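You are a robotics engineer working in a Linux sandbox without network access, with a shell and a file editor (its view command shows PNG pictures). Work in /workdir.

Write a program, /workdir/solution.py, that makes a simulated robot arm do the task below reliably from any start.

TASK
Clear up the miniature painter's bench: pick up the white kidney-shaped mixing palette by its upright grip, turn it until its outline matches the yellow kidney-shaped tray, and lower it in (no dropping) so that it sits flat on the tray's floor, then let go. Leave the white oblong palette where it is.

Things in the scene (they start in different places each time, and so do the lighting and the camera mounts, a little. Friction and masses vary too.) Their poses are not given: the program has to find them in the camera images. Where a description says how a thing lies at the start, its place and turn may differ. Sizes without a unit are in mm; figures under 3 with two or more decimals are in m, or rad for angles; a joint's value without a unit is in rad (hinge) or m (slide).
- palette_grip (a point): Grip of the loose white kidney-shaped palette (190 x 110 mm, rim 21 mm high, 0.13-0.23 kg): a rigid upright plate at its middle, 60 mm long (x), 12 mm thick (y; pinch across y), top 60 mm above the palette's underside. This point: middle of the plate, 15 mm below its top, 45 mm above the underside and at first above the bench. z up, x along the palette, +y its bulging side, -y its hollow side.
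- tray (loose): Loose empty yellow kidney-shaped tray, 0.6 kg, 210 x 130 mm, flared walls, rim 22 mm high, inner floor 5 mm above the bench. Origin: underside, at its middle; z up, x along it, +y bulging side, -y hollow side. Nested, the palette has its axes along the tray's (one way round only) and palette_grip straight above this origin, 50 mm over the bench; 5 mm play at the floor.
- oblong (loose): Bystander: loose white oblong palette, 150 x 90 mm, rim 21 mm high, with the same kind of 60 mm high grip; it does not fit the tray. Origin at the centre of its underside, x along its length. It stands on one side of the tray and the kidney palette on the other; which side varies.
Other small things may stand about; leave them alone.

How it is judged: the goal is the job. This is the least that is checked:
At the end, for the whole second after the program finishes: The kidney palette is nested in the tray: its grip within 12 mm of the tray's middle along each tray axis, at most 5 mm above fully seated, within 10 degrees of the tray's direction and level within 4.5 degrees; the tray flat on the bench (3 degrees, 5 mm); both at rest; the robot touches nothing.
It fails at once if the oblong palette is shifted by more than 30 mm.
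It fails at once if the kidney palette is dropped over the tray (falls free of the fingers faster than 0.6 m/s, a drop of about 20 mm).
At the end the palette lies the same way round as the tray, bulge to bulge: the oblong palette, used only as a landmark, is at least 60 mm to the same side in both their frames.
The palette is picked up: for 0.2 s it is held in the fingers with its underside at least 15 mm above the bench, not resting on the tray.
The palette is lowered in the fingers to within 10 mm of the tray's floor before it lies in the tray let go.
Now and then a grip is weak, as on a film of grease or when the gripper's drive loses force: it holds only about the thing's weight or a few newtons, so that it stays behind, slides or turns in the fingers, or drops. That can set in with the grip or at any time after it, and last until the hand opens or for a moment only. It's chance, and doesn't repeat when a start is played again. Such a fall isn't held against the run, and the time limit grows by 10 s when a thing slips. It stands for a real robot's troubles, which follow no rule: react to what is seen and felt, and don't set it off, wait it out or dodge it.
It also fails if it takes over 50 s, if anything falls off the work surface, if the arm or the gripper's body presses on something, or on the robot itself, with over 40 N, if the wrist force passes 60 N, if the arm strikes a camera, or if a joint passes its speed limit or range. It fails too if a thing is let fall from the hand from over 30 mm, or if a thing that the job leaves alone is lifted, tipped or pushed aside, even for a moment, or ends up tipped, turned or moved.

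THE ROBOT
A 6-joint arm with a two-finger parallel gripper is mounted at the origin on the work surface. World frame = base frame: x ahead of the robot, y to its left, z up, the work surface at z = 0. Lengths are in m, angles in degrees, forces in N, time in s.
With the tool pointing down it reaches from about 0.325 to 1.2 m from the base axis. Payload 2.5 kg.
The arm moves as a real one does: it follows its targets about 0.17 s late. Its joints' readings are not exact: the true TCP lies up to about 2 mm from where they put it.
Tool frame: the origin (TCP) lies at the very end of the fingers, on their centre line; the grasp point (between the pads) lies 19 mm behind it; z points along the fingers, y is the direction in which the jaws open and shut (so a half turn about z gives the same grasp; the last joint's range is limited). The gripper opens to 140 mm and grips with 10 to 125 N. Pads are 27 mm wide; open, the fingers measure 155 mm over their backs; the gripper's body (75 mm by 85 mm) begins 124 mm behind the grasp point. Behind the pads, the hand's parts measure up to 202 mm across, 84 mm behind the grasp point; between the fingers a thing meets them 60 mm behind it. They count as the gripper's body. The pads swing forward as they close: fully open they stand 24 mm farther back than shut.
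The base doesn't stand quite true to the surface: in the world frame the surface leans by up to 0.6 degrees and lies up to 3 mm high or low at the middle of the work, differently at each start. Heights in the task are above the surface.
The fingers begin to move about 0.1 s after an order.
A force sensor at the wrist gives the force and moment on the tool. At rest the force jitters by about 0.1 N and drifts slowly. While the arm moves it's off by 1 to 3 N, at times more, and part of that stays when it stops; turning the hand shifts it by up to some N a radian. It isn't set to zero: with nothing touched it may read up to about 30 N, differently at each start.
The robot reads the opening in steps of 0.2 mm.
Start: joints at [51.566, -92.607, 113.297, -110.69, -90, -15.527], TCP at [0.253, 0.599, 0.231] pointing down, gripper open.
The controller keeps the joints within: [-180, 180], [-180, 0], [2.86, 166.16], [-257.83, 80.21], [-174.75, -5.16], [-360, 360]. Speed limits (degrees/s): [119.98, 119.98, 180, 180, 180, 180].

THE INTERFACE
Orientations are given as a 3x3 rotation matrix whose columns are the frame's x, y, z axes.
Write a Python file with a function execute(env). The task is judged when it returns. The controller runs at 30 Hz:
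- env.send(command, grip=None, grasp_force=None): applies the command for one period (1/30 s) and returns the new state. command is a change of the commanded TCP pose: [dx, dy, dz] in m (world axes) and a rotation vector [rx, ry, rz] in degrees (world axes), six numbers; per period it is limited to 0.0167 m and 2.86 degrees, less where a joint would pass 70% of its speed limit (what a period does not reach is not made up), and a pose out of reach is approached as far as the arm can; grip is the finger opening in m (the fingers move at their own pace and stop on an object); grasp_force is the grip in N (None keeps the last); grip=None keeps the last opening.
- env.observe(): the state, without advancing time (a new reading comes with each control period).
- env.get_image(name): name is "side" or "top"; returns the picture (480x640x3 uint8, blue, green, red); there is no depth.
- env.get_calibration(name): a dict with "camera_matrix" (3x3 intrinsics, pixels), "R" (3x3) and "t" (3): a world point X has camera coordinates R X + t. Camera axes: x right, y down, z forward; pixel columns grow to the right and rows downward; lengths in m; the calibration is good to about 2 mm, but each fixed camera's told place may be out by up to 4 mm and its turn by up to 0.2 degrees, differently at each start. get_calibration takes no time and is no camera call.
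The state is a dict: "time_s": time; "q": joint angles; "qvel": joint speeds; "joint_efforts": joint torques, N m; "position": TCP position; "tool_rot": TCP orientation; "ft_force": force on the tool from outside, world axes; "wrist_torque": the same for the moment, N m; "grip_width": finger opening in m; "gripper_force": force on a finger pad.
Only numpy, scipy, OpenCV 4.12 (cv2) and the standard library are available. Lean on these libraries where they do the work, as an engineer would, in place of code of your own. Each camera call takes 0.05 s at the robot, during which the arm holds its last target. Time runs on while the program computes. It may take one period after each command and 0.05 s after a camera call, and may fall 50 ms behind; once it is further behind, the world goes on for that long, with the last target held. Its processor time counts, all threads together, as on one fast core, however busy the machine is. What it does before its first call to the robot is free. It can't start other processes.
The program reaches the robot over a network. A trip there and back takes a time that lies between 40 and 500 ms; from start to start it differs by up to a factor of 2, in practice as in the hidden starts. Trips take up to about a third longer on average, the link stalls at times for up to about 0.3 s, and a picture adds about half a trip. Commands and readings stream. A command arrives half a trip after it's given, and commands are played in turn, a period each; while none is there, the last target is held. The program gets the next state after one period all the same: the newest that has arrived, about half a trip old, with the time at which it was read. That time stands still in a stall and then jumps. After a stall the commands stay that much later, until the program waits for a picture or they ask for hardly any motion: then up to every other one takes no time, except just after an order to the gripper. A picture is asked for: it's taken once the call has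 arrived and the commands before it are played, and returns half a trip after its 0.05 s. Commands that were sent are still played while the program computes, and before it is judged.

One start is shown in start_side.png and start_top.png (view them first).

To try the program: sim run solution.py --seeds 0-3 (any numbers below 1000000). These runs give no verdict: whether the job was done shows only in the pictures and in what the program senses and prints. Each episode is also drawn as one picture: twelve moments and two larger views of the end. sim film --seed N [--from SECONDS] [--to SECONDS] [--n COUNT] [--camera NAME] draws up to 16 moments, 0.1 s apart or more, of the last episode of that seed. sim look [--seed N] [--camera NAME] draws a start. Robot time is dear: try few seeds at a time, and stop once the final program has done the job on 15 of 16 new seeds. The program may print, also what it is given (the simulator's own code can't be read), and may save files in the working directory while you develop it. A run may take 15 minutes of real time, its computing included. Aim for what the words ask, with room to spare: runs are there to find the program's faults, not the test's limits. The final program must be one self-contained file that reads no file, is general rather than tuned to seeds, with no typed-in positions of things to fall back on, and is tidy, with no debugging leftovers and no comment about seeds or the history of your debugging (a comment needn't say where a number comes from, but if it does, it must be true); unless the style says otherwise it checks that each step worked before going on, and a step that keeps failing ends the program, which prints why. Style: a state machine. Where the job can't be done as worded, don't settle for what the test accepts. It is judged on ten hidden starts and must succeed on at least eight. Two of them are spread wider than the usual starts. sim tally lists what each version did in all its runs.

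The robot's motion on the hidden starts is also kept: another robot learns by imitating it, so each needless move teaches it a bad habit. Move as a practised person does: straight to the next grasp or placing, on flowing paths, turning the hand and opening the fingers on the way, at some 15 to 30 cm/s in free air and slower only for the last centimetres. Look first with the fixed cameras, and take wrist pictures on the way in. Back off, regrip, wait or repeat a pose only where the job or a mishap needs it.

View /workdir/start_side.png

View /workdir/start_top.png

```bash
cd /workdir; ls -la; sim --help; sim run --help; sim look --help; nproc; python3 -c "import cv2,scipy;print(cv2.__version__,scipy.__version__)"
```

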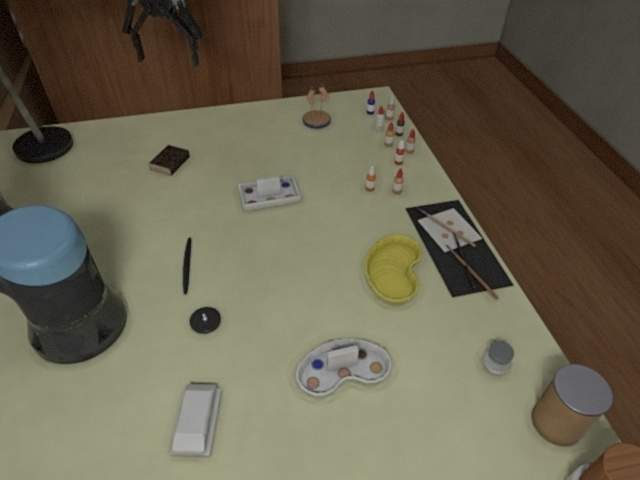

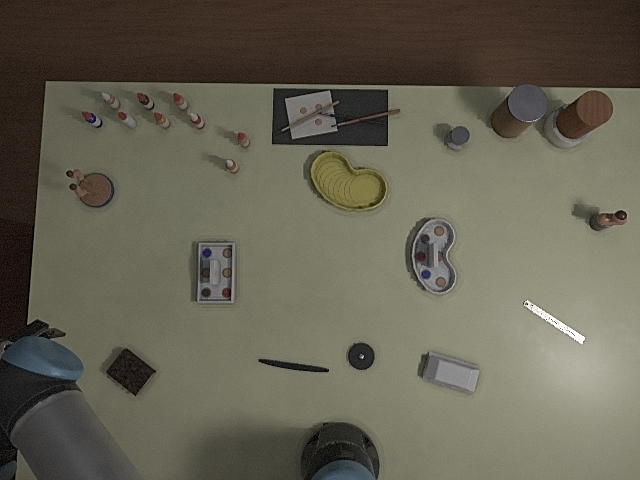

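```text
total 796
drwxr-xr-x  3 agent agent   4096 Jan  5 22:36 .
drwxr-xr-x 23 root  root    4096 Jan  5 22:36 ..
drwxr-xr-x  2 agent agent   4096 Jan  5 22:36 pics
-rw-r--r--  1 agent agent 381306 Jan  1  1970 start_side.png
-rw-r--r--  1 agent agent 416760 Jan  1  1970 start_top.png
usage: sim [-h] {run,look,film,tally} ...

positional arguments:
  {run,look,film,tally}

options:
  -h, --help            show this help message and exit
usage: sim run [-h] [--seeds SEEDS] [--film] program

positional arguments:
  program

options:
  -h, --help     show this help message and exit
  --seeds SEEDS
  --film
usage: sim look [-h] [--seed SEED] [--camera CAMERA]

options:
  -h, --help       show this help message and exit
  --seed SEED
  --camera CAMERA
4
4.12.0 1.16.1
```

```bash
cd /workdir; mkdir -p data; cat > cap.py <<'E'
import numpy as np, cv2, pickle, time
def execute(env):
    d={}
    for n in ("top","side"):
        d[n]=[env.get_image(n) for _ in range(2)]
        d[n+"_cal"]=env.get_calibration(n)
        print(n,d[n+"_cal"], env.observe()["time_s"])
    d["state"]=env.observe(); print(d["state"])
    pickle.dump(d,open("data/c_%d.pkl"%int(time.time()*1000),"wb"))
E
sim run cap.py --seeds 0-1; for s in 2 3 4; do sim look --seed $s; done; ls pics data; sim tally
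```

```text
seed 0: ran (2.09 s)
  peaks (forces smoothed over 0.04 s; joint_speed as a share of its limit): {'wrist_N': 0.03, 'joint_speed': 0.0}
  printed:
    top {'camera_matrix': array([[484.02423077,   0.        , 320.53840301],
           [  0.        , 484.02423077, 243.70535957],
           [  0.        ,   0.        ,   1.        ]]), 'R': array([[-0.00591459, -0.99997664, -0.00342478],
           [-0.9929987 ,  0.00627731, -0.11795836],
           [ 0.11797711,  0.00270313, -0.99301264]]), 't': array([0.03745061, 0.54775855, 1.13649977])} 0.375
    side {'camera_matrix': array([[510.06806494,   0.        , 319.85550507],
           [  0.        , 510.06806494, 245.02314554],
           [  0.        ,   0.        ,   1.        ]]), 'R': array([[ 0.96572002, -0.25953487,  0.00514737],
           [-0.17997906, -0.68372162, -0.70720031],
           [ 0.18706251,  0.68203108, -0.7069945 ]]), 't': array([-0.51999597,  0.16529936,  1.05431794])} 0.7167
    {'time_s': 0.7167, 'q': array([  51.56460847,  -92.60742695,  113.29630887, -110.68981202,
            -90.00205387,  -15.52538491]), 'qvel': array([ 0.00798431,  0.03568858,  0.03104809,  0.02285993,  0.01960064,
           -0.03257965]), 'joint_efforts': array([ 3.50437556e-03, -4.04814119e+01, -4.46502256e+01, -4.21451411e+00,
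           -4.05049962e-02,  1.90236694e-05]), 'position': array([0.25304013, 0.59874009, 0.23122081]), 'tool_rot': array([[ 3.89284828e-01,  9.21117431e-01,  3.81703402e-05],
           [ 9.21117432e-01, -3.89284828e-01, -9.56783949e-06],
           [ 6.04603059e-06,  3.88839805e-05, -9.99999999e-01]]), 'ft_force': array([  3.88563402,   7.60339383, -12.65581629]), 'wrist_torque': array([ 0.17916753, -0.22296531, -0.08518691]), 'gripper_force': 0.0, 'grip_width': 0.13991900000000002}
seed 1: ran (2.35 s)
  peaks (forces smoothed over 0.04 s; joint_speed as a share of its limit): {'wrist_N': 0.03, 'joint_speed': 0.0}
  printed:
    top {'camera_matrix': array([[484.02423077,   0.        , 320.53840301],
           [  0.        , 484.02423077, 243.70535957],
           [  0.        ,   0.        ,   1.        ]]), 'R': array([[-2.04508861e-02, -9.99790855e-01, -8.74560500e-05],
           [-9.92808584e-01,  2.03183824e-02, -1.17975756e-01],
           [ 1.17952858e-01, -2.32588162e-03, -9.93016472e-01]]), 't': array([0.0561044 , 0.54346133, 1.15896176])} 0.45
    side {'camera_matrix': array([[510.06806494,   0.        , 319.85550507],
           [  0.        , 510.06806494, 245.02314554],
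           [  0.        ,   0.        ,   1.        ]]), 'R': array([[ 0.9588935 , -0.28250479, -0.02672655],
           [-0.22148723, -0.68623818, -0.69283516],
           [ 0.17738847,  0.67027472, -0.72060053]]), 't': array([-0.50701203,  0.19321951,  1.05955226])} 0.975
    {'time_s': 0.975, 'q': array([  51.56658029,  -92.60887156,  113.29720703, -110.68970938,
            -90.00060251,  -15.52813782]), 'qvel': array([ 0.04308521,  0.04030875, -0.09757723,  0.00244039,  0.04904939,
            0.00780669]), 'joint_efforts': array([-4.22135557e-01, -3.96834861e+01, -4.48255504e+01, -4.29834341e+00,
            3.02861861e-02,  2.10563359e-03]), 'position': array([0.25300571, 0.59874608, 0.23122613]), 'tool_rot': array([[ 3.89208869e-01,  9.21149530e-01,  2.31429047e-05],
           [ 9.21149530e-01, -3.89208869e-01,  1.22470403e-05],
           [ 2.02887792e-05,  1.65514190e-05, -1.00000000e+00]]), 'ft_force': array([ 1.1477262 , -7.21845294, -3.36341471]), 'wrist_torque': array([-0.08270477,  0.04148607, -0.09277926]), 'gripper_force': 0.0, 'grip_width': 0.13991900000000002}
2 run
picture: /workdir/pics/look_1.png
picture: /workdir/pics/look_2.png
picture: /workdir/pics/look_3.png
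data:
c_1799188667951.pkl
c_1799188668143.pkl

pics:
look_1.png
look_2.png
look_3.png
version 1, cap.py: 2 runs, on seeds 0-1; peak wrist force 0 N, highest fall 0 mm, largest shift of a thing to be left alone 0 mm
The program as it stands hasn't run.
```

View /workdir/pics/look_1.png

View /workdir/pics/look_2.png

```bash
cd /workdir; sim look --seed 5 --camera top; python3 -c "
import cv2,glob
for f in glob.glob('pics/*'): print(f,cv2.imread(f).shape)
t=cv2.imread('start_top.png');s=cv2.imread('start_side.png')
def c(i,x,y): return cv2.resize(i[y-55:y+55,x-55:x+55],None,fx=5,fy=5,interpolation=cv2.INTER_CUBIC)
cv2.imwrite('z.png',cv2.vconcat([cv2.hconcat([c(t,348,180),c(t,434,255),c(t,215,272)]),cv2.hconcat([c(s,393,268),c(s,343,365),c(s,269,192)])]))"
```

View /workdir/z.png

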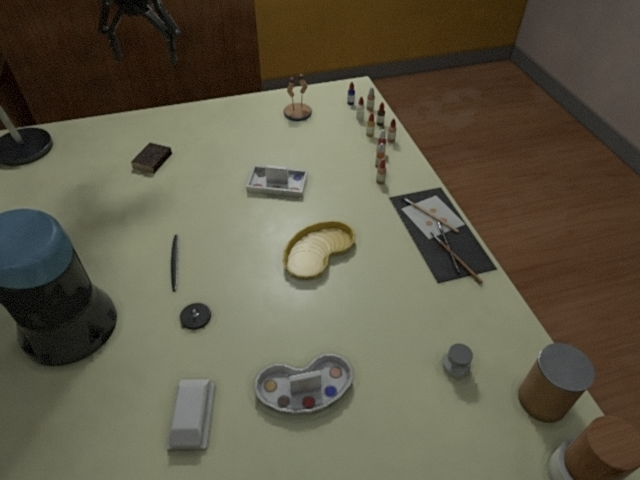

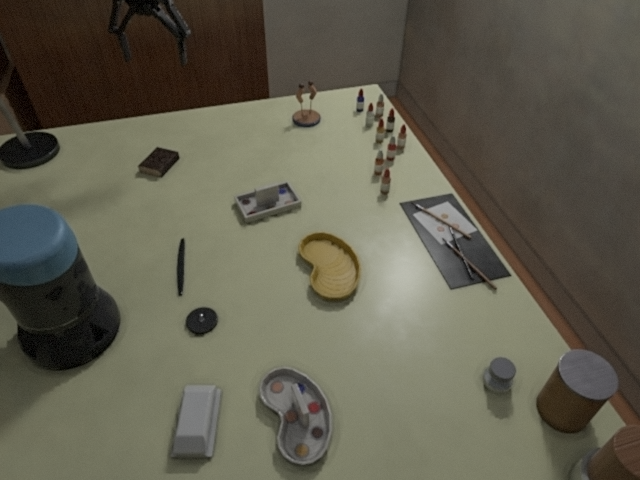

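```text
picture: /workdir/pics/look_4.png
pics/look_4.png (480, 640, 3)
pics/look_3.png (480, 640, 3)
pics/look_1.png (480, 640, 3)
pics/look_2.png (480, 640, 3)
```

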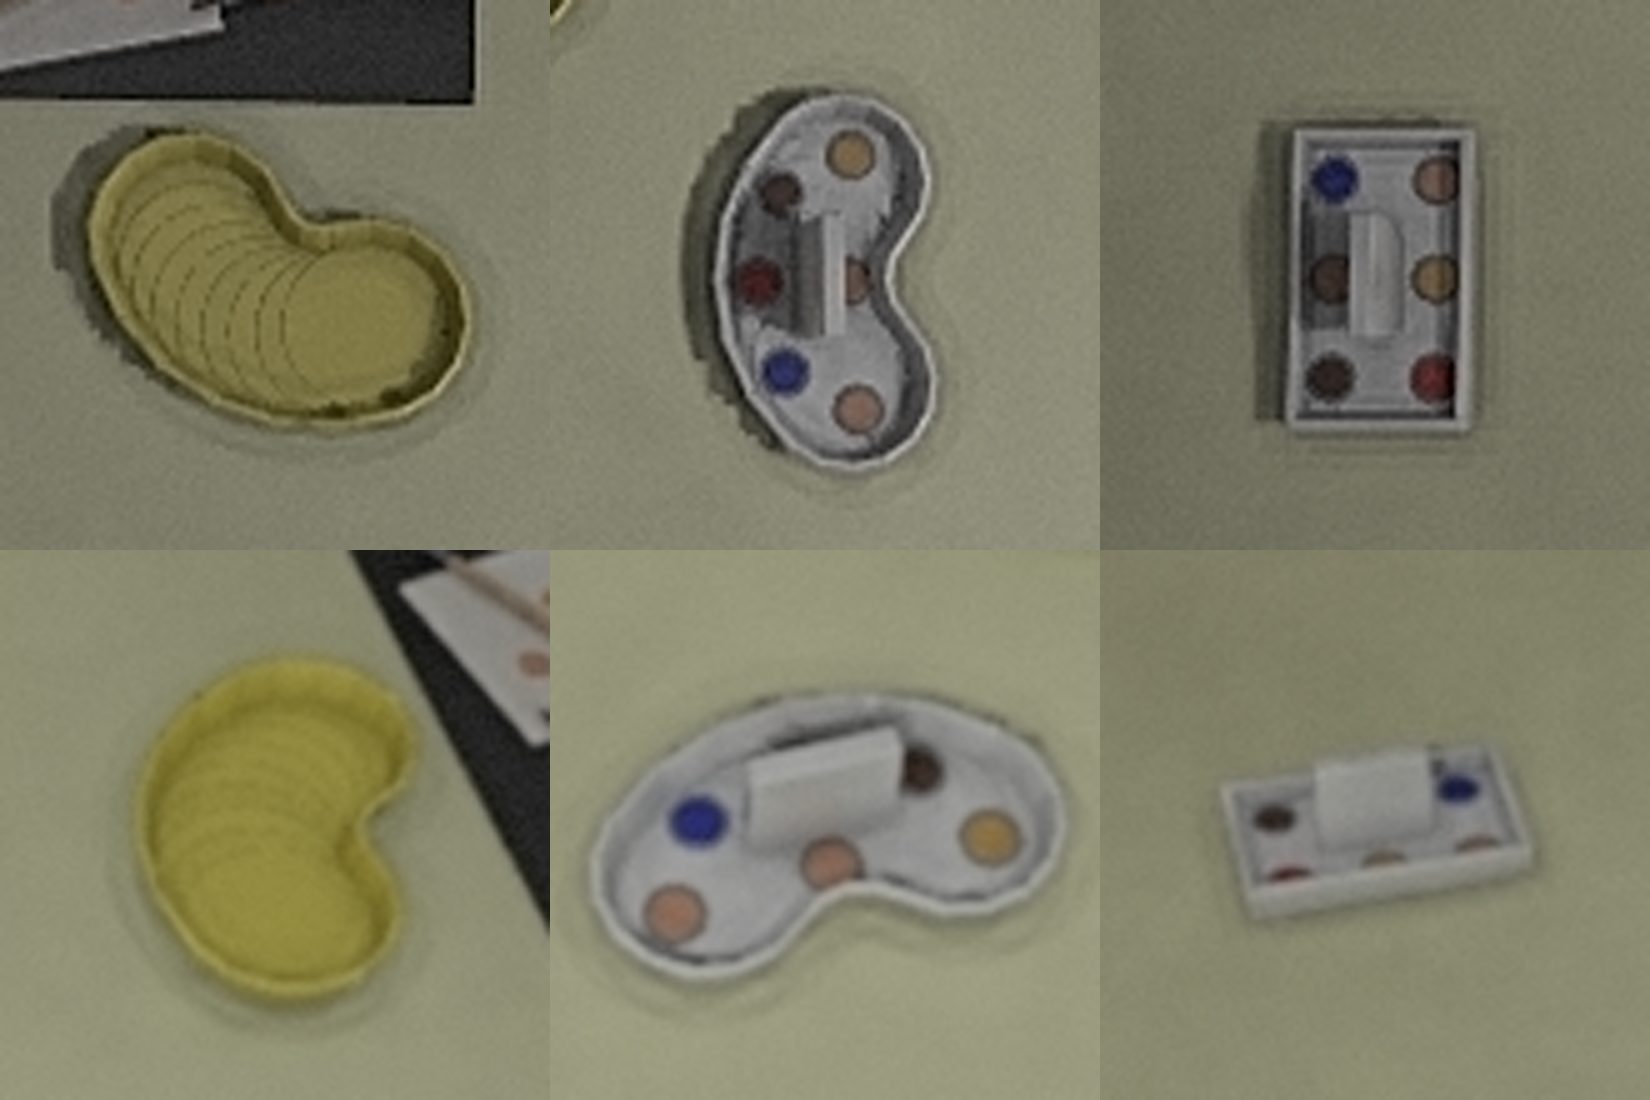

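```bash
cd /workdir; cat > cap.py <<'E'
import numpy as np, cv2, pickle, time
def execute(env):
    d={}
    for n in ("top","side"):
        d[n]=[env.get_image(n)]
        d[n+"_cal"]=env.get_calibration(n)
    f="data/c_%.5f.pkl"%d["top_cal"]["t"][0]
    print(f, env.observe()["time_s"])
    pickle.dump(d,open(f,"wb"))
E
sim run cap.py --seeds 2-9 | grep -E "seed|data"; for s in $(seq 10 33); do sim look --seed $s --camera top >/dev/null; done; python3 -c "
import cv2
im=[cv2.resize(cv2.imread('pics/look_%d.png'%i),None,fx=.7,fy=.7,interpolation=cv2.INTER_AREA) for i in range(5,29)]
cv2.imwrite('z.png',cv2.vconcat([cv2.hconcat(im[i:i+4]) for i in range(0,24,4)]))"
```

View /workdir/z.png

```text
seed 2: ran (1.88 s)
    data/c_0.02641.pkl 0.5167
seed 3: ran (1.77 s)
    data/c_0.04963.pkl 0.4167
seed 4: ran (1.78 s)
    data/c_0.04902.pkl 0.425
seed 5: ran (1.85 s)
    data/c_0.04459.pkl 0.5
seed 6: ran (1.76 s)
    data/c_0.02870.pkl 0.4
seed 7: ran (1.77 s)
    data/c_0.04446.pkl 0.4167
seed 8: ran (1.7 s)
    data/c_0.01211.pkl 0.3583
seed 9: ran (1.64 s)
    data/c_0.05522.pkl 0.3083
```

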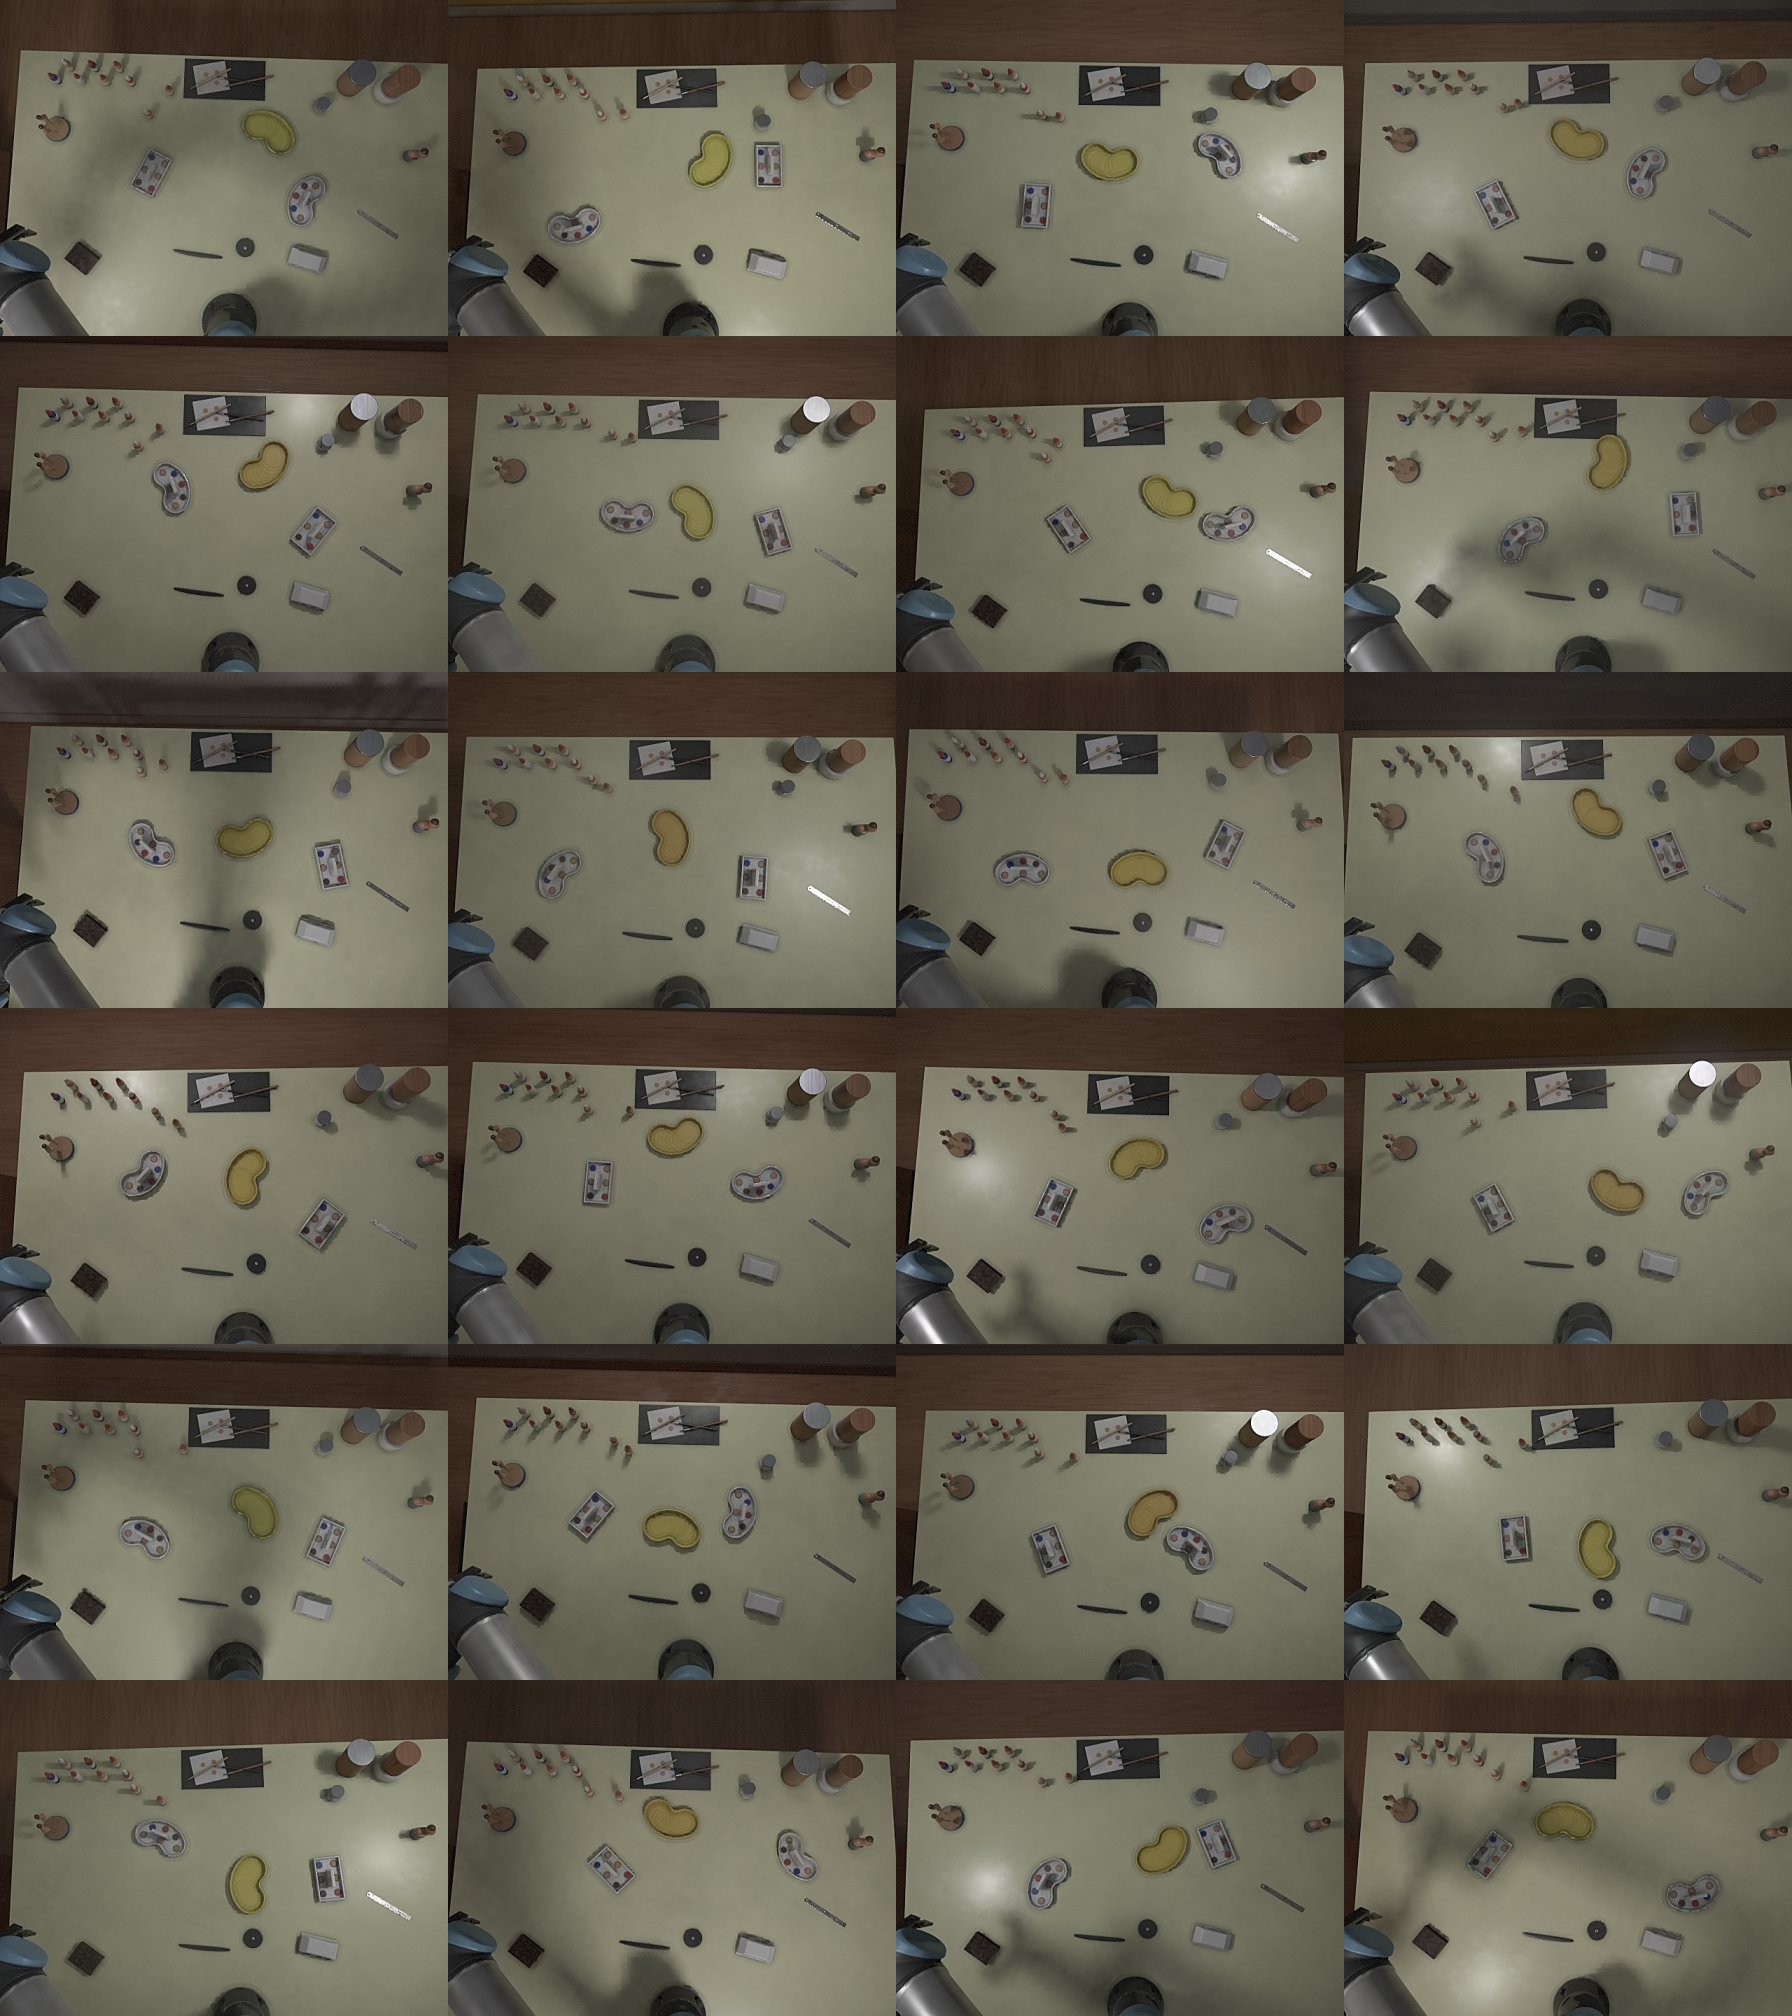

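```bash
cd /workdir; ls data; cat > v0.py <<'E'
import numpy as np, cv2, pickle, glob
D=[pickle.load(open(f,'rb')) for f in sorted(glob.glob('data/c_*.pkl'))]
def rect(img,cal,z,x0,y0,nx,ny,res,interp=cv2.INTER_LINEAR):
    K,R,t=cal['camera_matrix'],cal['R'],cal['t']
    H=K@np.c_[R[:,0]*res,R[:,1]*res,R@[x0,y0,z]+t]
    return cv2.warpPerspective(img,H,(nx,ny),flags=interp|cv2.WARP_INVERSE_MAP)
if __name__=="__main__":
    rows=[]
    for d in D[:4]:
        r=[]
        for n in ('top','side'):
            f=cv2.GaussianBlur(d[n][0].astype(np.float32),(0,0),.7)+4
            b,g,rr=np.log(f).transpose(2,0,1)
            r+= [np.clip((g-b)*400+60,0,255).astype(np.uint8)[60:,80:560],np.clip((rr-g)*1000+128,0,255).astype(np.uint8)[60:,80:560]]
        rows.append(cv2.hconcat(r))
    cv2.imwrite('z.png',cv2.vconcat(rows))
E
python3 v0.py
```

View /workdir/z.png

```text
c_0.01211.pkl
c_0.02641.pkl
c_0.02870.pkl
c_0.04446.pkl
c_0.04459.pkl
c_0.04902.pkl
c_0.04963.pkl
c_0.05522.pkl
c_1799188667951.pkl
c_1799188668143.pkl
```

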